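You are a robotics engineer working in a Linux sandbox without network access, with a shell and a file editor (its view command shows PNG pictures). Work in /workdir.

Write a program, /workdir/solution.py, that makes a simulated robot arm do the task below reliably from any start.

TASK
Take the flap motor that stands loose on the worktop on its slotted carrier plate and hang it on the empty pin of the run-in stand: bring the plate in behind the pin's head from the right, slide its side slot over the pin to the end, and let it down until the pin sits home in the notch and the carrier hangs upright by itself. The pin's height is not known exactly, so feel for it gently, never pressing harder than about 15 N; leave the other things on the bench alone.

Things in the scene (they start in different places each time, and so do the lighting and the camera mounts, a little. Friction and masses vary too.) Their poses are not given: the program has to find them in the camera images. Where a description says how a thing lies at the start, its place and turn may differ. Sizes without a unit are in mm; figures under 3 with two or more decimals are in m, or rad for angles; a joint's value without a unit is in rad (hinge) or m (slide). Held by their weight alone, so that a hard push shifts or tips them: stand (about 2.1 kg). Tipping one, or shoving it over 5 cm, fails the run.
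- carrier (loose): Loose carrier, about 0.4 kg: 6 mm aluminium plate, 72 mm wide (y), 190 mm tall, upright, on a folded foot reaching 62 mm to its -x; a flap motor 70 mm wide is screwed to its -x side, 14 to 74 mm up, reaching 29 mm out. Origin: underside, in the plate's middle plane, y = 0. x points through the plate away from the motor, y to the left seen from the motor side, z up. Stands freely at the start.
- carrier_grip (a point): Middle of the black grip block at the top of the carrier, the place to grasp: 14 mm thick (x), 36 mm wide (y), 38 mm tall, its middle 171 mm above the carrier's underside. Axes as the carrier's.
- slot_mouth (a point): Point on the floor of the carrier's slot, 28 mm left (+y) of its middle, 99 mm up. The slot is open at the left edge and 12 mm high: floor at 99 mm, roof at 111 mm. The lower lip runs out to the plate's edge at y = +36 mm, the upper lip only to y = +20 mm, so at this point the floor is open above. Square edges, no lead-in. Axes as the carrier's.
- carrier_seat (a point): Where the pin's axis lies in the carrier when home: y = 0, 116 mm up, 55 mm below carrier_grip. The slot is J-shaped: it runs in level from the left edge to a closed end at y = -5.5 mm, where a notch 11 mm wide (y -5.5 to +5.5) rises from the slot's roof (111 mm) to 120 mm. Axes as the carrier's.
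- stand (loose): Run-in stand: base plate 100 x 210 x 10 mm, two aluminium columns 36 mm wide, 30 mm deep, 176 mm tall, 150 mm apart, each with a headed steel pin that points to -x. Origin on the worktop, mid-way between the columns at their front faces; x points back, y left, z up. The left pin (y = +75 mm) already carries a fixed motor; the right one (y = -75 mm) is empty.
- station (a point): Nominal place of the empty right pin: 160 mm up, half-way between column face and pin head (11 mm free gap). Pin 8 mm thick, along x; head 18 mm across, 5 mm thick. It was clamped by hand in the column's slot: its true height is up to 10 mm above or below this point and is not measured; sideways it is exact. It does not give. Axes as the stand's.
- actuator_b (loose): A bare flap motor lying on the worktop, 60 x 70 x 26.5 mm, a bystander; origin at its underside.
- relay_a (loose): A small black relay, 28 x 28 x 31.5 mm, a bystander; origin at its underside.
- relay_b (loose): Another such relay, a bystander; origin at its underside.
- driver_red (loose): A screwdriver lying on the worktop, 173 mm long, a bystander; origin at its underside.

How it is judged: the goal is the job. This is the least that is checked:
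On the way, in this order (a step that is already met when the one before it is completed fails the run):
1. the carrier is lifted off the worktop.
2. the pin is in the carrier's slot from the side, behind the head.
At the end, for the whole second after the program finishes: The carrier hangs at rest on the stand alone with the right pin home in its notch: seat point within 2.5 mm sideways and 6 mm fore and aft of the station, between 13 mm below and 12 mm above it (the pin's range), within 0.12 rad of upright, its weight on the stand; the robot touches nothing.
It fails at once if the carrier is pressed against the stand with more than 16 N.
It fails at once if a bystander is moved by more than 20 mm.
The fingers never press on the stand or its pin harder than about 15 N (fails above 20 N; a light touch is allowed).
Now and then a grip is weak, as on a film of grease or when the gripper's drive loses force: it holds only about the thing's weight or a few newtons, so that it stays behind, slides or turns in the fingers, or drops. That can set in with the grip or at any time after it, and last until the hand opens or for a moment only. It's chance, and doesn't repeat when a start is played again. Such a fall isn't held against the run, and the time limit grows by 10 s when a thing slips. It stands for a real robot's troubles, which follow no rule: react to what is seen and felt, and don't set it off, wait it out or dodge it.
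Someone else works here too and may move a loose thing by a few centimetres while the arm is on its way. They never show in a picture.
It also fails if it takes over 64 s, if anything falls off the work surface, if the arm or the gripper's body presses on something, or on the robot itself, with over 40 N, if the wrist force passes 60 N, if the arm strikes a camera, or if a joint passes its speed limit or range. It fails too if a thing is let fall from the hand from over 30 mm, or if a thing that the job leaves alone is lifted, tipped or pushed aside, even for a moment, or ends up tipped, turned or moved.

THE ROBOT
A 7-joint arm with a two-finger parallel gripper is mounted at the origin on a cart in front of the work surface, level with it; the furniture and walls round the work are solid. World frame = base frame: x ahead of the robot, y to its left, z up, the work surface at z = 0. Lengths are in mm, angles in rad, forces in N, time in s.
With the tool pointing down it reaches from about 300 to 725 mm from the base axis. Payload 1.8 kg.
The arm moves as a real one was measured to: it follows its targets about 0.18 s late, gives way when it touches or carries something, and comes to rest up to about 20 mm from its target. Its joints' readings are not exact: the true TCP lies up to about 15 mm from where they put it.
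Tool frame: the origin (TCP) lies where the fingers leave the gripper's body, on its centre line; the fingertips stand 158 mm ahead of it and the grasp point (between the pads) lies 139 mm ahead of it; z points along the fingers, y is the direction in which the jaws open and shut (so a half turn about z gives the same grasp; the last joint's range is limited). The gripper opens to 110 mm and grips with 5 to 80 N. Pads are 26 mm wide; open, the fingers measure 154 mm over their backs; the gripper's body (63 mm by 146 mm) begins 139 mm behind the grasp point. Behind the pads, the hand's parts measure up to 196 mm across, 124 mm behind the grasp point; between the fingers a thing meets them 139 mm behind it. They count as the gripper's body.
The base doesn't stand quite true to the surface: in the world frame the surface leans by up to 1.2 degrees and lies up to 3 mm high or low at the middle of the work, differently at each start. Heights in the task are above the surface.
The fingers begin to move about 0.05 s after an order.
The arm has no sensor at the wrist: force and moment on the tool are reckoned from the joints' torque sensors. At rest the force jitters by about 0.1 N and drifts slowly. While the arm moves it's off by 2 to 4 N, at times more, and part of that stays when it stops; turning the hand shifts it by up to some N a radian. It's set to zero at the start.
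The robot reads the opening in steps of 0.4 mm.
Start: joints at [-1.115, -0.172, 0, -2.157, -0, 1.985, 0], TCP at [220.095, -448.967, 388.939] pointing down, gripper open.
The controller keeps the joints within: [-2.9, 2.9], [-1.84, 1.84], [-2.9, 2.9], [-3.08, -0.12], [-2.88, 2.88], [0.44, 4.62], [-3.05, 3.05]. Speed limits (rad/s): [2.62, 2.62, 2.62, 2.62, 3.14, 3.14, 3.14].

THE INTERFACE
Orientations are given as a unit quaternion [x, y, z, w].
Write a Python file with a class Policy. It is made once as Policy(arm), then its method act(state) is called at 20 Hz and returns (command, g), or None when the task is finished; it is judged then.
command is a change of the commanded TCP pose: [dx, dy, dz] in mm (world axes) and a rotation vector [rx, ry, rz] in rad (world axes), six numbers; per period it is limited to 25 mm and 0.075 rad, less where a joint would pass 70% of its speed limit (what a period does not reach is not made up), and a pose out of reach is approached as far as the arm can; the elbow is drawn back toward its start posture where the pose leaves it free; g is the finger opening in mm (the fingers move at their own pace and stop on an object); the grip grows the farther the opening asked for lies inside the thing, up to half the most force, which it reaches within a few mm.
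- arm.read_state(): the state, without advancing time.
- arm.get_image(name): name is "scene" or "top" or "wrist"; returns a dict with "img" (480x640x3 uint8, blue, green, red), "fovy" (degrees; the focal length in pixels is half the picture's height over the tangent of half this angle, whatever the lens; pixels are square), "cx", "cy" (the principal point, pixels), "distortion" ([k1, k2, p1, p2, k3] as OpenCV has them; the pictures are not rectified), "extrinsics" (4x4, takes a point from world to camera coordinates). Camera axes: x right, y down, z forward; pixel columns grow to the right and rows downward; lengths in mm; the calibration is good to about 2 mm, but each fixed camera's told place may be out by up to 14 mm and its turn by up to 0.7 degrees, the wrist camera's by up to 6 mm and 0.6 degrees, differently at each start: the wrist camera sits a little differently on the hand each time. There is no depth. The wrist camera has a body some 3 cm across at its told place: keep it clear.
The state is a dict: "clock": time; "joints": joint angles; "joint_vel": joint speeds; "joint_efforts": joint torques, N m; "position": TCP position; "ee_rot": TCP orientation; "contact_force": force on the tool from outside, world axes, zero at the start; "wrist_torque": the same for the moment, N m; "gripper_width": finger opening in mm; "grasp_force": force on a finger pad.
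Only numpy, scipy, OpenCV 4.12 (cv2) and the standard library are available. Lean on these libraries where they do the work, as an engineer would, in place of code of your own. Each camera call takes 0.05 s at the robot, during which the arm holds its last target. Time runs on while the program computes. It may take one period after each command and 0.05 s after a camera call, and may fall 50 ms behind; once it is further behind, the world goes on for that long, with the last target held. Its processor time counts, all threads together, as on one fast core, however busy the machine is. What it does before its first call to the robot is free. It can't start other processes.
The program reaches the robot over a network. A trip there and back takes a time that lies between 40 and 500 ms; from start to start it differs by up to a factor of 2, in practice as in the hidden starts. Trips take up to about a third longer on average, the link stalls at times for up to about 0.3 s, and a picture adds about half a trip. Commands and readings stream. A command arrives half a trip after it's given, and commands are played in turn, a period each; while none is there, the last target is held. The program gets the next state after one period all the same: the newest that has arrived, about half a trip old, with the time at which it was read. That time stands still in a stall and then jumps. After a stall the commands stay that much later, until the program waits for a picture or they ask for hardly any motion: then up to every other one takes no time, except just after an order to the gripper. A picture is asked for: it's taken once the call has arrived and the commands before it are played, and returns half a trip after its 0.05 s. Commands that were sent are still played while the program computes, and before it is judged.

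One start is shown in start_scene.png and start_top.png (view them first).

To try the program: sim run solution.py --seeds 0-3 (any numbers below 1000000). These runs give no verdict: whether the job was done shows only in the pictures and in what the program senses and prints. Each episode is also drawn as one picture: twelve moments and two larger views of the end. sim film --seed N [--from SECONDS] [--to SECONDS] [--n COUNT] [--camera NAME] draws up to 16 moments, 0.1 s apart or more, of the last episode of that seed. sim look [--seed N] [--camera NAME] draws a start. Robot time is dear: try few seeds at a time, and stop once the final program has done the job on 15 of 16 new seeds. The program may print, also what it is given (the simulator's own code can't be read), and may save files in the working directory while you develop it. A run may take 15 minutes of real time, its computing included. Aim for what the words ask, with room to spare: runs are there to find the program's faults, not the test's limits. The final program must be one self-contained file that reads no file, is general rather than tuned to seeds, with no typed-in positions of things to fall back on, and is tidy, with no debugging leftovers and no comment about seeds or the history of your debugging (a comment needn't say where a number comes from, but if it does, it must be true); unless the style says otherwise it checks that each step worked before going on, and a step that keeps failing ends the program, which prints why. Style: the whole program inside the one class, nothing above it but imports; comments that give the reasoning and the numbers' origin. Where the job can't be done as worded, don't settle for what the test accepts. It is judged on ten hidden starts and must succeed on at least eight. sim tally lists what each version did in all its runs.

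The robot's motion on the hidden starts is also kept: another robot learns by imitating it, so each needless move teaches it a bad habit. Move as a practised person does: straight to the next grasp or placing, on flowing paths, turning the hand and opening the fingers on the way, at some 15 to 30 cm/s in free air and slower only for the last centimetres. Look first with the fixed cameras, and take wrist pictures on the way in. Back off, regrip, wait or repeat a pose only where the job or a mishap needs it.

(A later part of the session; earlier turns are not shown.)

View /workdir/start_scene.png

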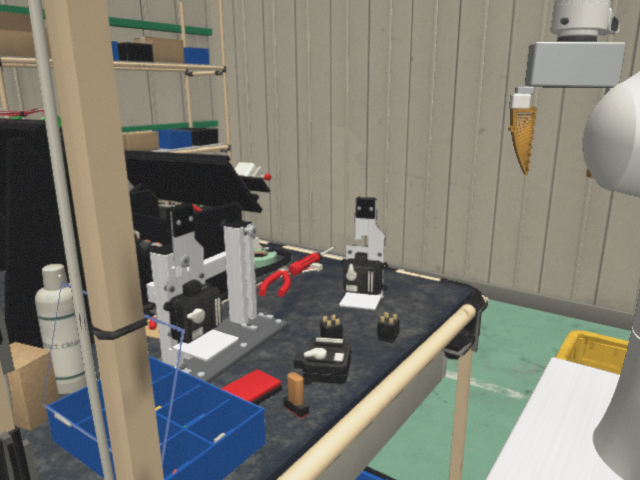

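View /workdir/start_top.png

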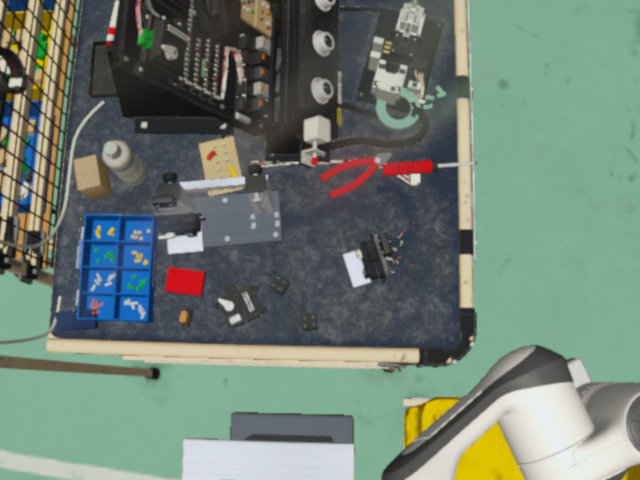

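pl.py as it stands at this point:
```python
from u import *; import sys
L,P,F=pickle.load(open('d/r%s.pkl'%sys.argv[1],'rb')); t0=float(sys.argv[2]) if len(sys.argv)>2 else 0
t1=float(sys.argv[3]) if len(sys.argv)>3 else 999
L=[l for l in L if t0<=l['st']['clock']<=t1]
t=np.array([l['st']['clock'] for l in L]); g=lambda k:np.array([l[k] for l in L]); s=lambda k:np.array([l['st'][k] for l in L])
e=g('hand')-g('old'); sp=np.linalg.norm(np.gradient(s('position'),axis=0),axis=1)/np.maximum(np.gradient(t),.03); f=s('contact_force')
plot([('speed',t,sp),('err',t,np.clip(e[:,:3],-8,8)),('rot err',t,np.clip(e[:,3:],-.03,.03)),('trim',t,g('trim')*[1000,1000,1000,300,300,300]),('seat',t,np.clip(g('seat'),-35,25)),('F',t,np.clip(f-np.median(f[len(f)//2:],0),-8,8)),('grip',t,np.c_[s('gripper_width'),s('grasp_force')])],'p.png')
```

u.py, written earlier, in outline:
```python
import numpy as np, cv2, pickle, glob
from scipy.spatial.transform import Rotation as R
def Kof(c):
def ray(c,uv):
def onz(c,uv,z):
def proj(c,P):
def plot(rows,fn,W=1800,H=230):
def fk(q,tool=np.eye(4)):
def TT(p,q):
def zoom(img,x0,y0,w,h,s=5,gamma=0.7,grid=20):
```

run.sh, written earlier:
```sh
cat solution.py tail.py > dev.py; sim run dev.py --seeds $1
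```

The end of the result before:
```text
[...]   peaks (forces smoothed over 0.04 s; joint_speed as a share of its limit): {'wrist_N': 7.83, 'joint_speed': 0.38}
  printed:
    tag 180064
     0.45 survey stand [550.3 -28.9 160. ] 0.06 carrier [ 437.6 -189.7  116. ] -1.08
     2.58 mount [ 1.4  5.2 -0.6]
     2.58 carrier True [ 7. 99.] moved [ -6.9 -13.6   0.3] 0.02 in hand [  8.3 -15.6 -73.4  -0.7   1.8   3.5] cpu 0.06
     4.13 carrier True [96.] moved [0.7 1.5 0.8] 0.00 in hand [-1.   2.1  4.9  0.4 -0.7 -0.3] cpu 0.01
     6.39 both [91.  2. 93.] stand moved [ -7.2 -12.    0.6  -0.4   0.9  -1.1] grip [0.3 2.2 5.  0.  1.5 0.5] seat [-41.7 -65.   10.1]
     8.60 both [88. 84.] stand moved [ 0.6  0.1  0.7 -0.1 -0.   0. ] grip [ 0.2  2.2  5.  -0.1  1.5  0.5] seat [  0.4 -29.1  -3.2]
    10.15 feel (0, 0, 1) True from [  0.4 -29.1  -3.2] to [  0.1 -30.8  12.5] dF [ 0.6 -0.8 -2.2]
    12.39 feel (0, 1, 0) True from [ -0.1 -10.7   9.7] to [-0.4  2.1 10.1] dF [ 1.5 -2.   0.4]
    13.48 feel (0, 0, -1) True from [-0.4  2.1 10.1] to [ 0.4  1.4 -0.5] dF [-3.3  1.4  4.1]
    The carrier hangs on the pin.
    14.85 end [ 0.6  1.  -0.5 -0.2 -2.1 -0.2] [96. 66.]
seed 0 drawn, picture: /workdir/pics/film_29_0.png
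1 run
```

```bash
cd /workdir; python3 pl.py 180064
```

View /workdir/pics/film_29_0.png

View /workdir/p.png

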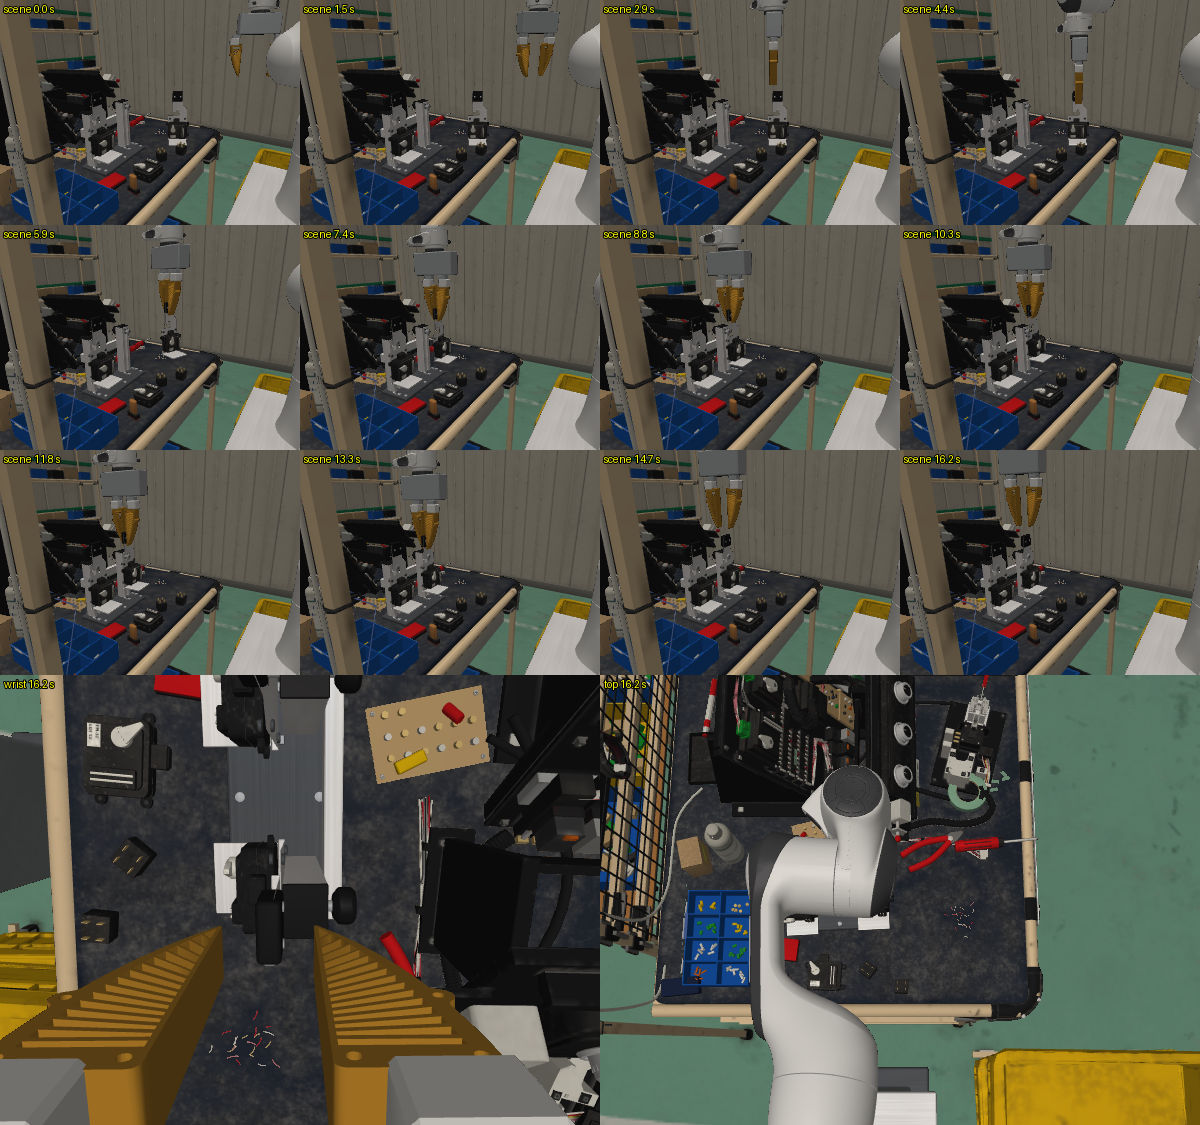

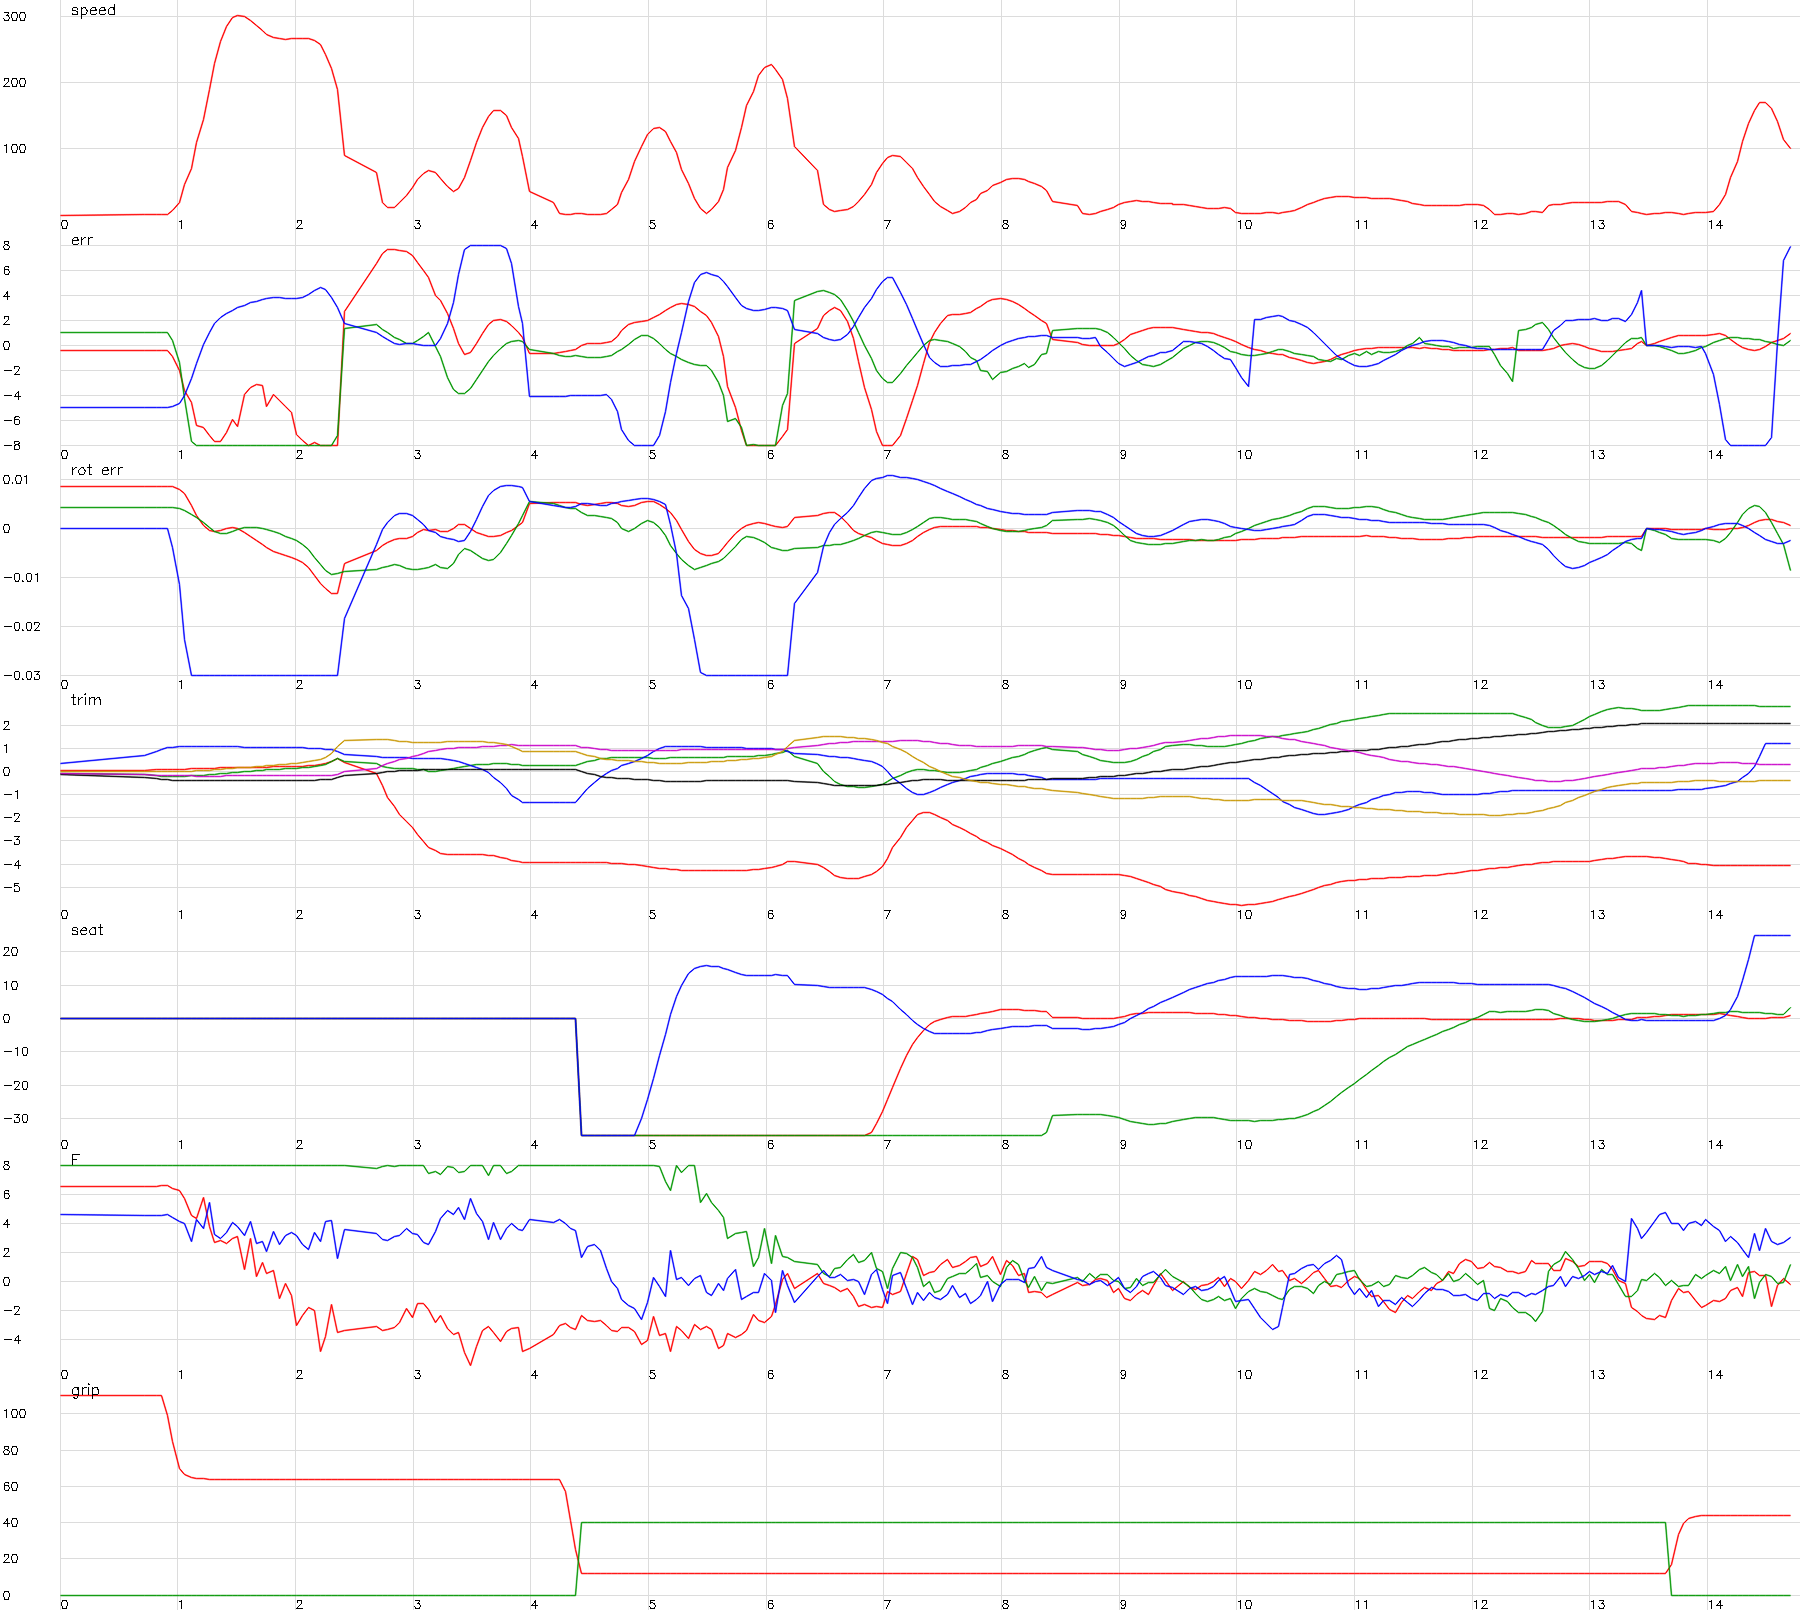

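```bash
cd /workdir; sed -i 's/LAG = 5 /LAG = 6 /' solution.py; sh run.sh 1-6
```

```text
seed 1: ran (7.02 s, 0.28 s of it while the program computed)
  peaks (forces smoothed over 0.04 s; joint_speed as a share of its limit): {'wrist_N': 2.43, 'joint_speed': 0.16}
  printed:
    tag 176463
     0.41 survey stand [547.2  28.5 160. ] 0.12 carrier [ 480.6 -206.6  116. ] -1.68
     2.58 mount [-3.8  4.1 -0.6]
     2.58 carrier True [ 3. 99.] moved [ 11.5 -31.   -1.3] 0.01 in hand [ 32.3   8.3 -74.7  -2.7  -1.6   2.4] cpu 0.05
     3.39 carrier True [97.] moved [-0.5  0.3 -1. ] 0.00 in hand [ -3.8  -2.2 -75.3  -1.1   0.2   0.5] cpu 0.00
     4.59 carrier True [94.] moved [0.8 1.6 1.7] 0.00 in hand [-0.6  1.5  4.4  0.8 -0.2 -0.4] cpu 0.00
    Slip: the fingers are empty
    Stopped: slip
     5.64 end [ -86.  -255.8  -44.6   -1.     1.4 -179.2] [97. 94.]
seed 2: ran (19.18 s, 0.28 s of it while the program computed)
  peaks (forces smoothed over 0.04 s; joint_speed as a share of its limit): {'wrist_N': 8.99, 'joint_speed': 0.49}; upsets: ['carrier was moved 19 mm at 5.0 s']
  printed:
    tag 181453
     0.38 survey stand [545.7 -67.  160. ] -0.12 carrier [ 511.8 -195.8  116. ] 1.12
     3.96 mount [1.6 5.4 2.5]
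     3.96 carrier True [22. 96.] moved [-11.8 -14.5  -2.6] 0.04 in hand [-21.7   5.9 -75.1  -0.7   0.8  12.4] cpu 0.05
     5.45 carrier True [45. 94.] moved [16.8 -7.1  1.1] 0.00 in hand [  2.3 -19.    3.3  -0.6  -0.1  12.6] cpu 0.05
     6.38 carrier True [93.] moved [-0.1 -0.1 -0.2] -0.00 in hand [-0.6  1.3 -1.7  0.7  0.3 12.5] cpu 0.00
     8.68 both [90. 17. 96.] stand moved [ -6.6 -19.3  -1.9   0.2  -0.8  -1.5] grip [ 0.5  2.2 -4.8  0.   0.  -0.4] seat [-38.3 -57.3  11.5]
    11.00 both [85. 83.] stand moved [ 0.1  0.4  0.1 -0.1  0.   0.3] grip [ 0.5  1.8 -5.5 -0.2  0.1 -0.5] seat [  1.3 -29.   -3.3]
    12.80 feel (0, 0, 1) True from [  1.3 -29.   -3.3] to [ -0.4 -29.3  17. ] dF [ 0.5 -0.8 -2.7]
    15.25 feel (0, 1, 0) True from [ -0.2 -10.7  14.6] to [ 0.   2.6 15. ] dF [-1.9 -2.1  0.4]
    16.30 feel (0, 0, -1) True from [ 0.   2.6 15. ] to [-0.1  0.8  3.6] dF [-0.1  2.   4.5]
    The carrier hangs on the pin.
    17.86 end [ 0.2  0.5  2.4 -0.3 -2.4 -0.1] [99. 70.]
seed 3: ran (18.66 s, 0.26 s of it while the program computed)
  peaks (forces smoothed over 0.04 s; joint_speed as a share of its limit): {'wrist_N': 8.31, 'joint_speed': 0.43}; upsets: ['carrier was moved 25 mm at 1.9 s']
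  printed:
    tag 177332
     0.56 survey stand [531.4 -85.9 160. ] 0.03 carrier [ 498.  -229.1  116. ] -3.00
     2.79 mount [ 0.3  1.8 -3.7]
     2.79 carrier True [13. 88.] moved [-14.6  22.1  -2.7] -0.01 in hand [ 18.9 -23.6 -75.4   0.2   1.7  -2.1] cpu 0.05
     4.46 carrier True [82.] moved [ 0.3  2.9 -1.9] 0.01 in hand [-2.  -3.2  2.6  0.6  1.1  1. ] cpu 0.00
     8.30 both [91. 79.] stand moved [ 1.2 -2.2 -5.9 -1.1 -1.3 -1. ] grip [-0.1 -3.   1.   0.9  1.4  0.3] seat [-47.1 -77.6  14.4]
    10.73 both [90. 83.] stand moved [ 1.2  0.5  0.9 -0.2 -0.2  0.4] grip [-0.1 -3.1  0.4  0.9  1.4  0.3] seat [  0.2 -28.3  -3.9]
    11.78 feel (0, 0, 1) True from [  0.2 -28.3  -3.9] to [  1.2 -30.3   5.3] dF [ 0.   0.9 -3.3]
    14.22 feel (0, 1, 0) True from [ -0.6 -11.8   2.3] to [-0.5  2.1  2.9] dF [ 0.6 -2.   0.2]
    15.58 feel (0, 0, -1) True from [-0.5  2.1  2.9] to [ 0.4  0.9 -7.8] dF [-0.9  0.7  3.6]
    The carrier hangs on the pin.
    17.30 end [ 0.2  0.6 -7.9 -0.4 -2.2 -0.3] [99. 64.]
seed 4: ran (20.02 s, 0.38 s of it while the program computed)
  peaks (forces smoothed over 0.04 s; joint_speed as a share of its limit): {'wrist_N': 8.63, 'joint_speed': 0.45}
  printed:
    tag 180734
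     0.51 survey stand [522.1 -32.8 160. ] -0.09 carrier [ 462.2 -112.7  116. ] 2.26
     2.93 mount [ 0.3 -0.8  2.5]
     2.93 carrier True [ 4. 97.] moved [ 11.2 -17.9   2.5] 0.07 in hand [-22.4   7.7 -72.8   1.9   1.8   4.6] cpu 0.05
     5.33 carrier True [93.] moved [ 0.4  2.4 -0.8] 0.00 in hand [ 0.7 -1.2 -0.3  0.4  0.3  0.2] cpu 0.00
     9.72 both [84.  1. 85.] stand moved [ 17.  -14.5  -0.3  -1.9   1.3  -0.3] grip [ 0.2 -1.3 -0.3  0.6  0.9  1. ] seat [-63.4 -67.7   7.2]
    12.21 both [81. 85.] stand moved [ 0.7 -0.3 -0.6 -0.2  0.2 -0.1] grip [ 0.2 -1.4 -0.5  0.7  1.   0.9] seat [  0.6 -30.4  -2.4]
    13.76 feel (0, 0, 1) True from [  0.6 -30.4  -2.4] to [ -0.2 -29.8  13.2] dF [-0.3  1.2 -2.5]
    16.11 feel (0, 1, 0) True from [ -0.5 -12.9  11.4] to [-0.4  1.6 11.7] dF [-1.2 -2.6  0.3]
    17.21 feel (0, 0, -1) True from [-0.4  1.6 11.7] to [ 1.2 -0.   0.1] dF [-2.1  1.7  3.2]
    The carrier hangs on the pin.
    18.68 end [ 1.9  0.1  0.3 -0.1 -1.3  0.5] [97. 61.]
seed 5: ran (19.48 s, 0.37 s of it while the program computed)
  peaks (forces smoothed over 0.04 s; joint_speed as a share of its limit): {'wrist_N': 7.63, 'joint_speed': 0.53}
  printed:
    tag 180507
     0.62 survey stand [527.6 -26.1 160. ] -0.12 carrier [ 504.1 -144.6  116. ] 1.88
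     2.97 mount [ 2.  -3.4  0.9]
     2.97 carrier True [21. 97.] moved [  1.3 -12.7  -2.7] 0.06 in hand [-12.2   6.6 -76.3   0.1   0.4   3. ] cpu 0.04
     4.34 carrier True [90.] moved [0.2 2.4 0.5] 0.00 in hand [ 2.6 -1.   2.1 -0.5  0.3 -0. ] cpu 0.00
     8.95 both [85.  9. 88.] stand moved [ 7.8 -9.9 -0.7  0.4 -0.   0.2] grip [ 0.2 -1.7  1.1 -0.1  0.8 -0.2] seat [-50.7 -67.6  13.1]
    11.32 both [82. 71.  8. 10. 15.] stand moved [ 0.3  0.7 -0.7 -0.1  0.2  0.2] grip [ 0.1 -1.8  0.6 -0.1  0.9 -0.2] seat [  1.2 -30.9  -2.1]
    13.18 feel (0, 0, 1) True from [  1.2 -30.9  -2.1] to [ -0.  -30.1  16.5] dF [-0.  -0.  -3.9]
    15.62 feel (0, 1, 0) True from [ -0.8 -11.6  14.8] to [-0.9  1.2 14.5] dF [-2.3 -1.8  0.2]
    16.73 feel (0, 0, -1) True from [-0.9  1.2 14.5] to [ 1.8 -1.1  3.2] dF [2.8 1.5 3.2]
    The carrier hangs on the pin.
    18.16 end [ 2.5 -0.9  2.9 -0.2 -0.5  0.5] [96. 60.]
seed 6: ran (16.76 s, 0.32 s of it while the program computed)
  peaks (forces smoothed over 0.04 s; joint_speed as a share of its limit): {'wrist_N': 8.16, 'joint_speed': 0.32}
  printed:
    tag 175973
     0.40 survey stand [531.1 -82.  160. ] 0.12 carrier [ 460.7 -183.   116. ] -0.08
     3.29 mount [ 1.9  2.9 -5.2]
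     3.29 carrier True [ 43. 100.] moved [ 2.4 -7.6  0.2] 0.04 in hand [ -2.3  -6.6 -72.5  -1.7   2.6   6.4] cpu 0.05
     4.54 carrier True [97.] moved [ 0.8  1.8 -0.1] 0.00 in hand [ 1.3  0.6  2.4 -0.4 -0.7 -0.7] cpu 0.00
     6.08 both [96. 32. 83.] stand moved [  4.9 -10.9  -0.7  -1.4   2.   -1.9] grip [ 0.1  1.   0.9 -0.4  1.   0.5] seat [-55.8 -68.7   8.8]
     8.33 both [94. 78.] stand moved [ 0.8 -0.   0.5 -0.1 -0.1  0.1] grip [ 0.1  0.9  0.6 -0.4  1.   0.4] seat [ -0.8 -30.2  -2.8]
     9.78 feel (0, 0, 1) True from [ -0.8 -30.2  -2.8] to [ -0.3 -29.9  11.8] dF [ 2.  -2.2 -4.3]
    12.48 feel (0, 1, 0) True from [ -0.7 -13.3   9.6] to [-0.3  2.1  9.9] dF [ 1.1 -3.3  0.1]
    13.68 feel (0, 0, -1) True from [-0.3  2.1  9.9] to [ 1.4  0.3 -1.4] dF [0.5 0.9 3. ]
    The carrier hangs on the pin.
    15.43 end [ 1.8 -0.1 -1.9 -0.1 -0.9 -0.1] [97. 62.]
seed 1 drawn, picture: /workdir/pics/film_35_1.png
seed 2 drawn, picture: /workdir/pics/film_35_2.png
seed 3 drawn, picture: /workdir/pics/film_35_3.png
seed 4 drawn, picture: /workdir/pics/film_35_4.png
seed 5 drawn, picture: /workdir/pics/film_35_5.png
seed 6 drawn, picture: /workdir/pics/film_35_6.png
6 run
```

```bash
cd /workdir; python3 -c "
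from u import *
np.set_printoptions(suppress=True,precision=1,linewidth=200)
L,P,F=pickle.load(open('d/r176463.pkl','rb'))
for l in L[-26:]: s=l['st']; print(s['clock'],s['position'],s['contact_force'],round(s['gripper_width'],1),round(s['grasp_force'],1))
"; sim film --seed 1 --from 4.5 --to 6.2 --n 12 --camera wrist
```

```text
4.2333 [ 494.1 -236.6  331.8] [ 2.7  5.3 -1.1] 63.9 0.0
4.2917 [ 494.  -236.5  323.5] [1.6 7.1 0.1] 63.9 0.0
4.3417 [ 494.1 -236.3  317.4] [ 0.5  6.6 -1.6] 63.9 0.0
4.3833 [ 494.2 -236.1  313.2] [ 0.8  6.8 -2.2] 63.9 0.0
4.4333 [ 494.4 -235.7  309.2] [ 1.7  4.8 -2.1] 63.9 0.0
4.6417 [ 494.8 -234.5  305.1] [ 2.4  4.5 -0.3] 63.9 0.0
4.6917 [ 494.8 -234.3  305.1] [ 2.1  4.8 -0.5] 63.9 0.0
4.75 [ 494.8 -234.3  305.2] [ 2.2  5.  -0.5] 57.1 0.0
4.7917 [ 494.8 -234.3  305.2] [ 2.2  5.  -0.4] 44.2 0.0
4.85 [ 494.8 -234.4  305.2] [ 2.2  4.9 -0.1] 21.9 0.0
4.8833 [ 494.8 -234.4  305.2] [ 2.1  2.9 -0.5] 12.1 41.6
4.9417 [ 494.7 -234.6  305.2] [ 2.3  4.3 -0.3] 12.1 40.0
4.9917 [ 494.7 -234.7  305.2] [ 2.4  4.3 -0.7] 12.1 40.0
5.0417 [ 494.7 -234.7  305.2] [ 2.5  4.4 -0.3] 12.1 40.0
5.1 [ 494.7 -234.7  305.4] [ 2.4  4.9 -2.1] 12.9 20.5
5.1417 [ 494.7 -234.7  305.7] [ 2.5  5.5 -1.7] 12.9 18.4
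5.1917 [ 494.9 -234.8  306.7] [ 1.7  5.8 -1.6] 12.9 18.0
5.2417 [ 495.1 -235.1  308.5] [ 2.   7.2 -2.3] 12.9 17.9
5.3 [ 495.4 -235.5  311.9] [ 1.8  6.7 -2.2] 13.2 17.9
5.3417 [ 495.6 -235.7  315.2] [ 2.2  6.6 -2. ] 13.2 17.9
5.3917 [ 495.8 -235.9  320.1] [ 2.8  6.  -1.8] 12.9 17.9
5.45 [ 496.  -236.1  327. ] [ 1.7  4.8 -1.7] 12.9 17.9
5.4917 [ 496.2 -236.2  332.5] [ 2.3  6.2 -2.3] 12.5 17.9
5.5417 [ 496.4 -236.3  339.5] [ 3.9  6.1 -2.4] 11.7 17.9
5.5917 [ 496.4 -236.4  346.5] [ 0.9  6.3 -1.4] 10.6 17.9
5.6417 [ 496.5 -236.4  353. ] [ 1.3  5.3 -0.3] 5.7 0.0
picture: /workdir/pics/part_0_1.png
```

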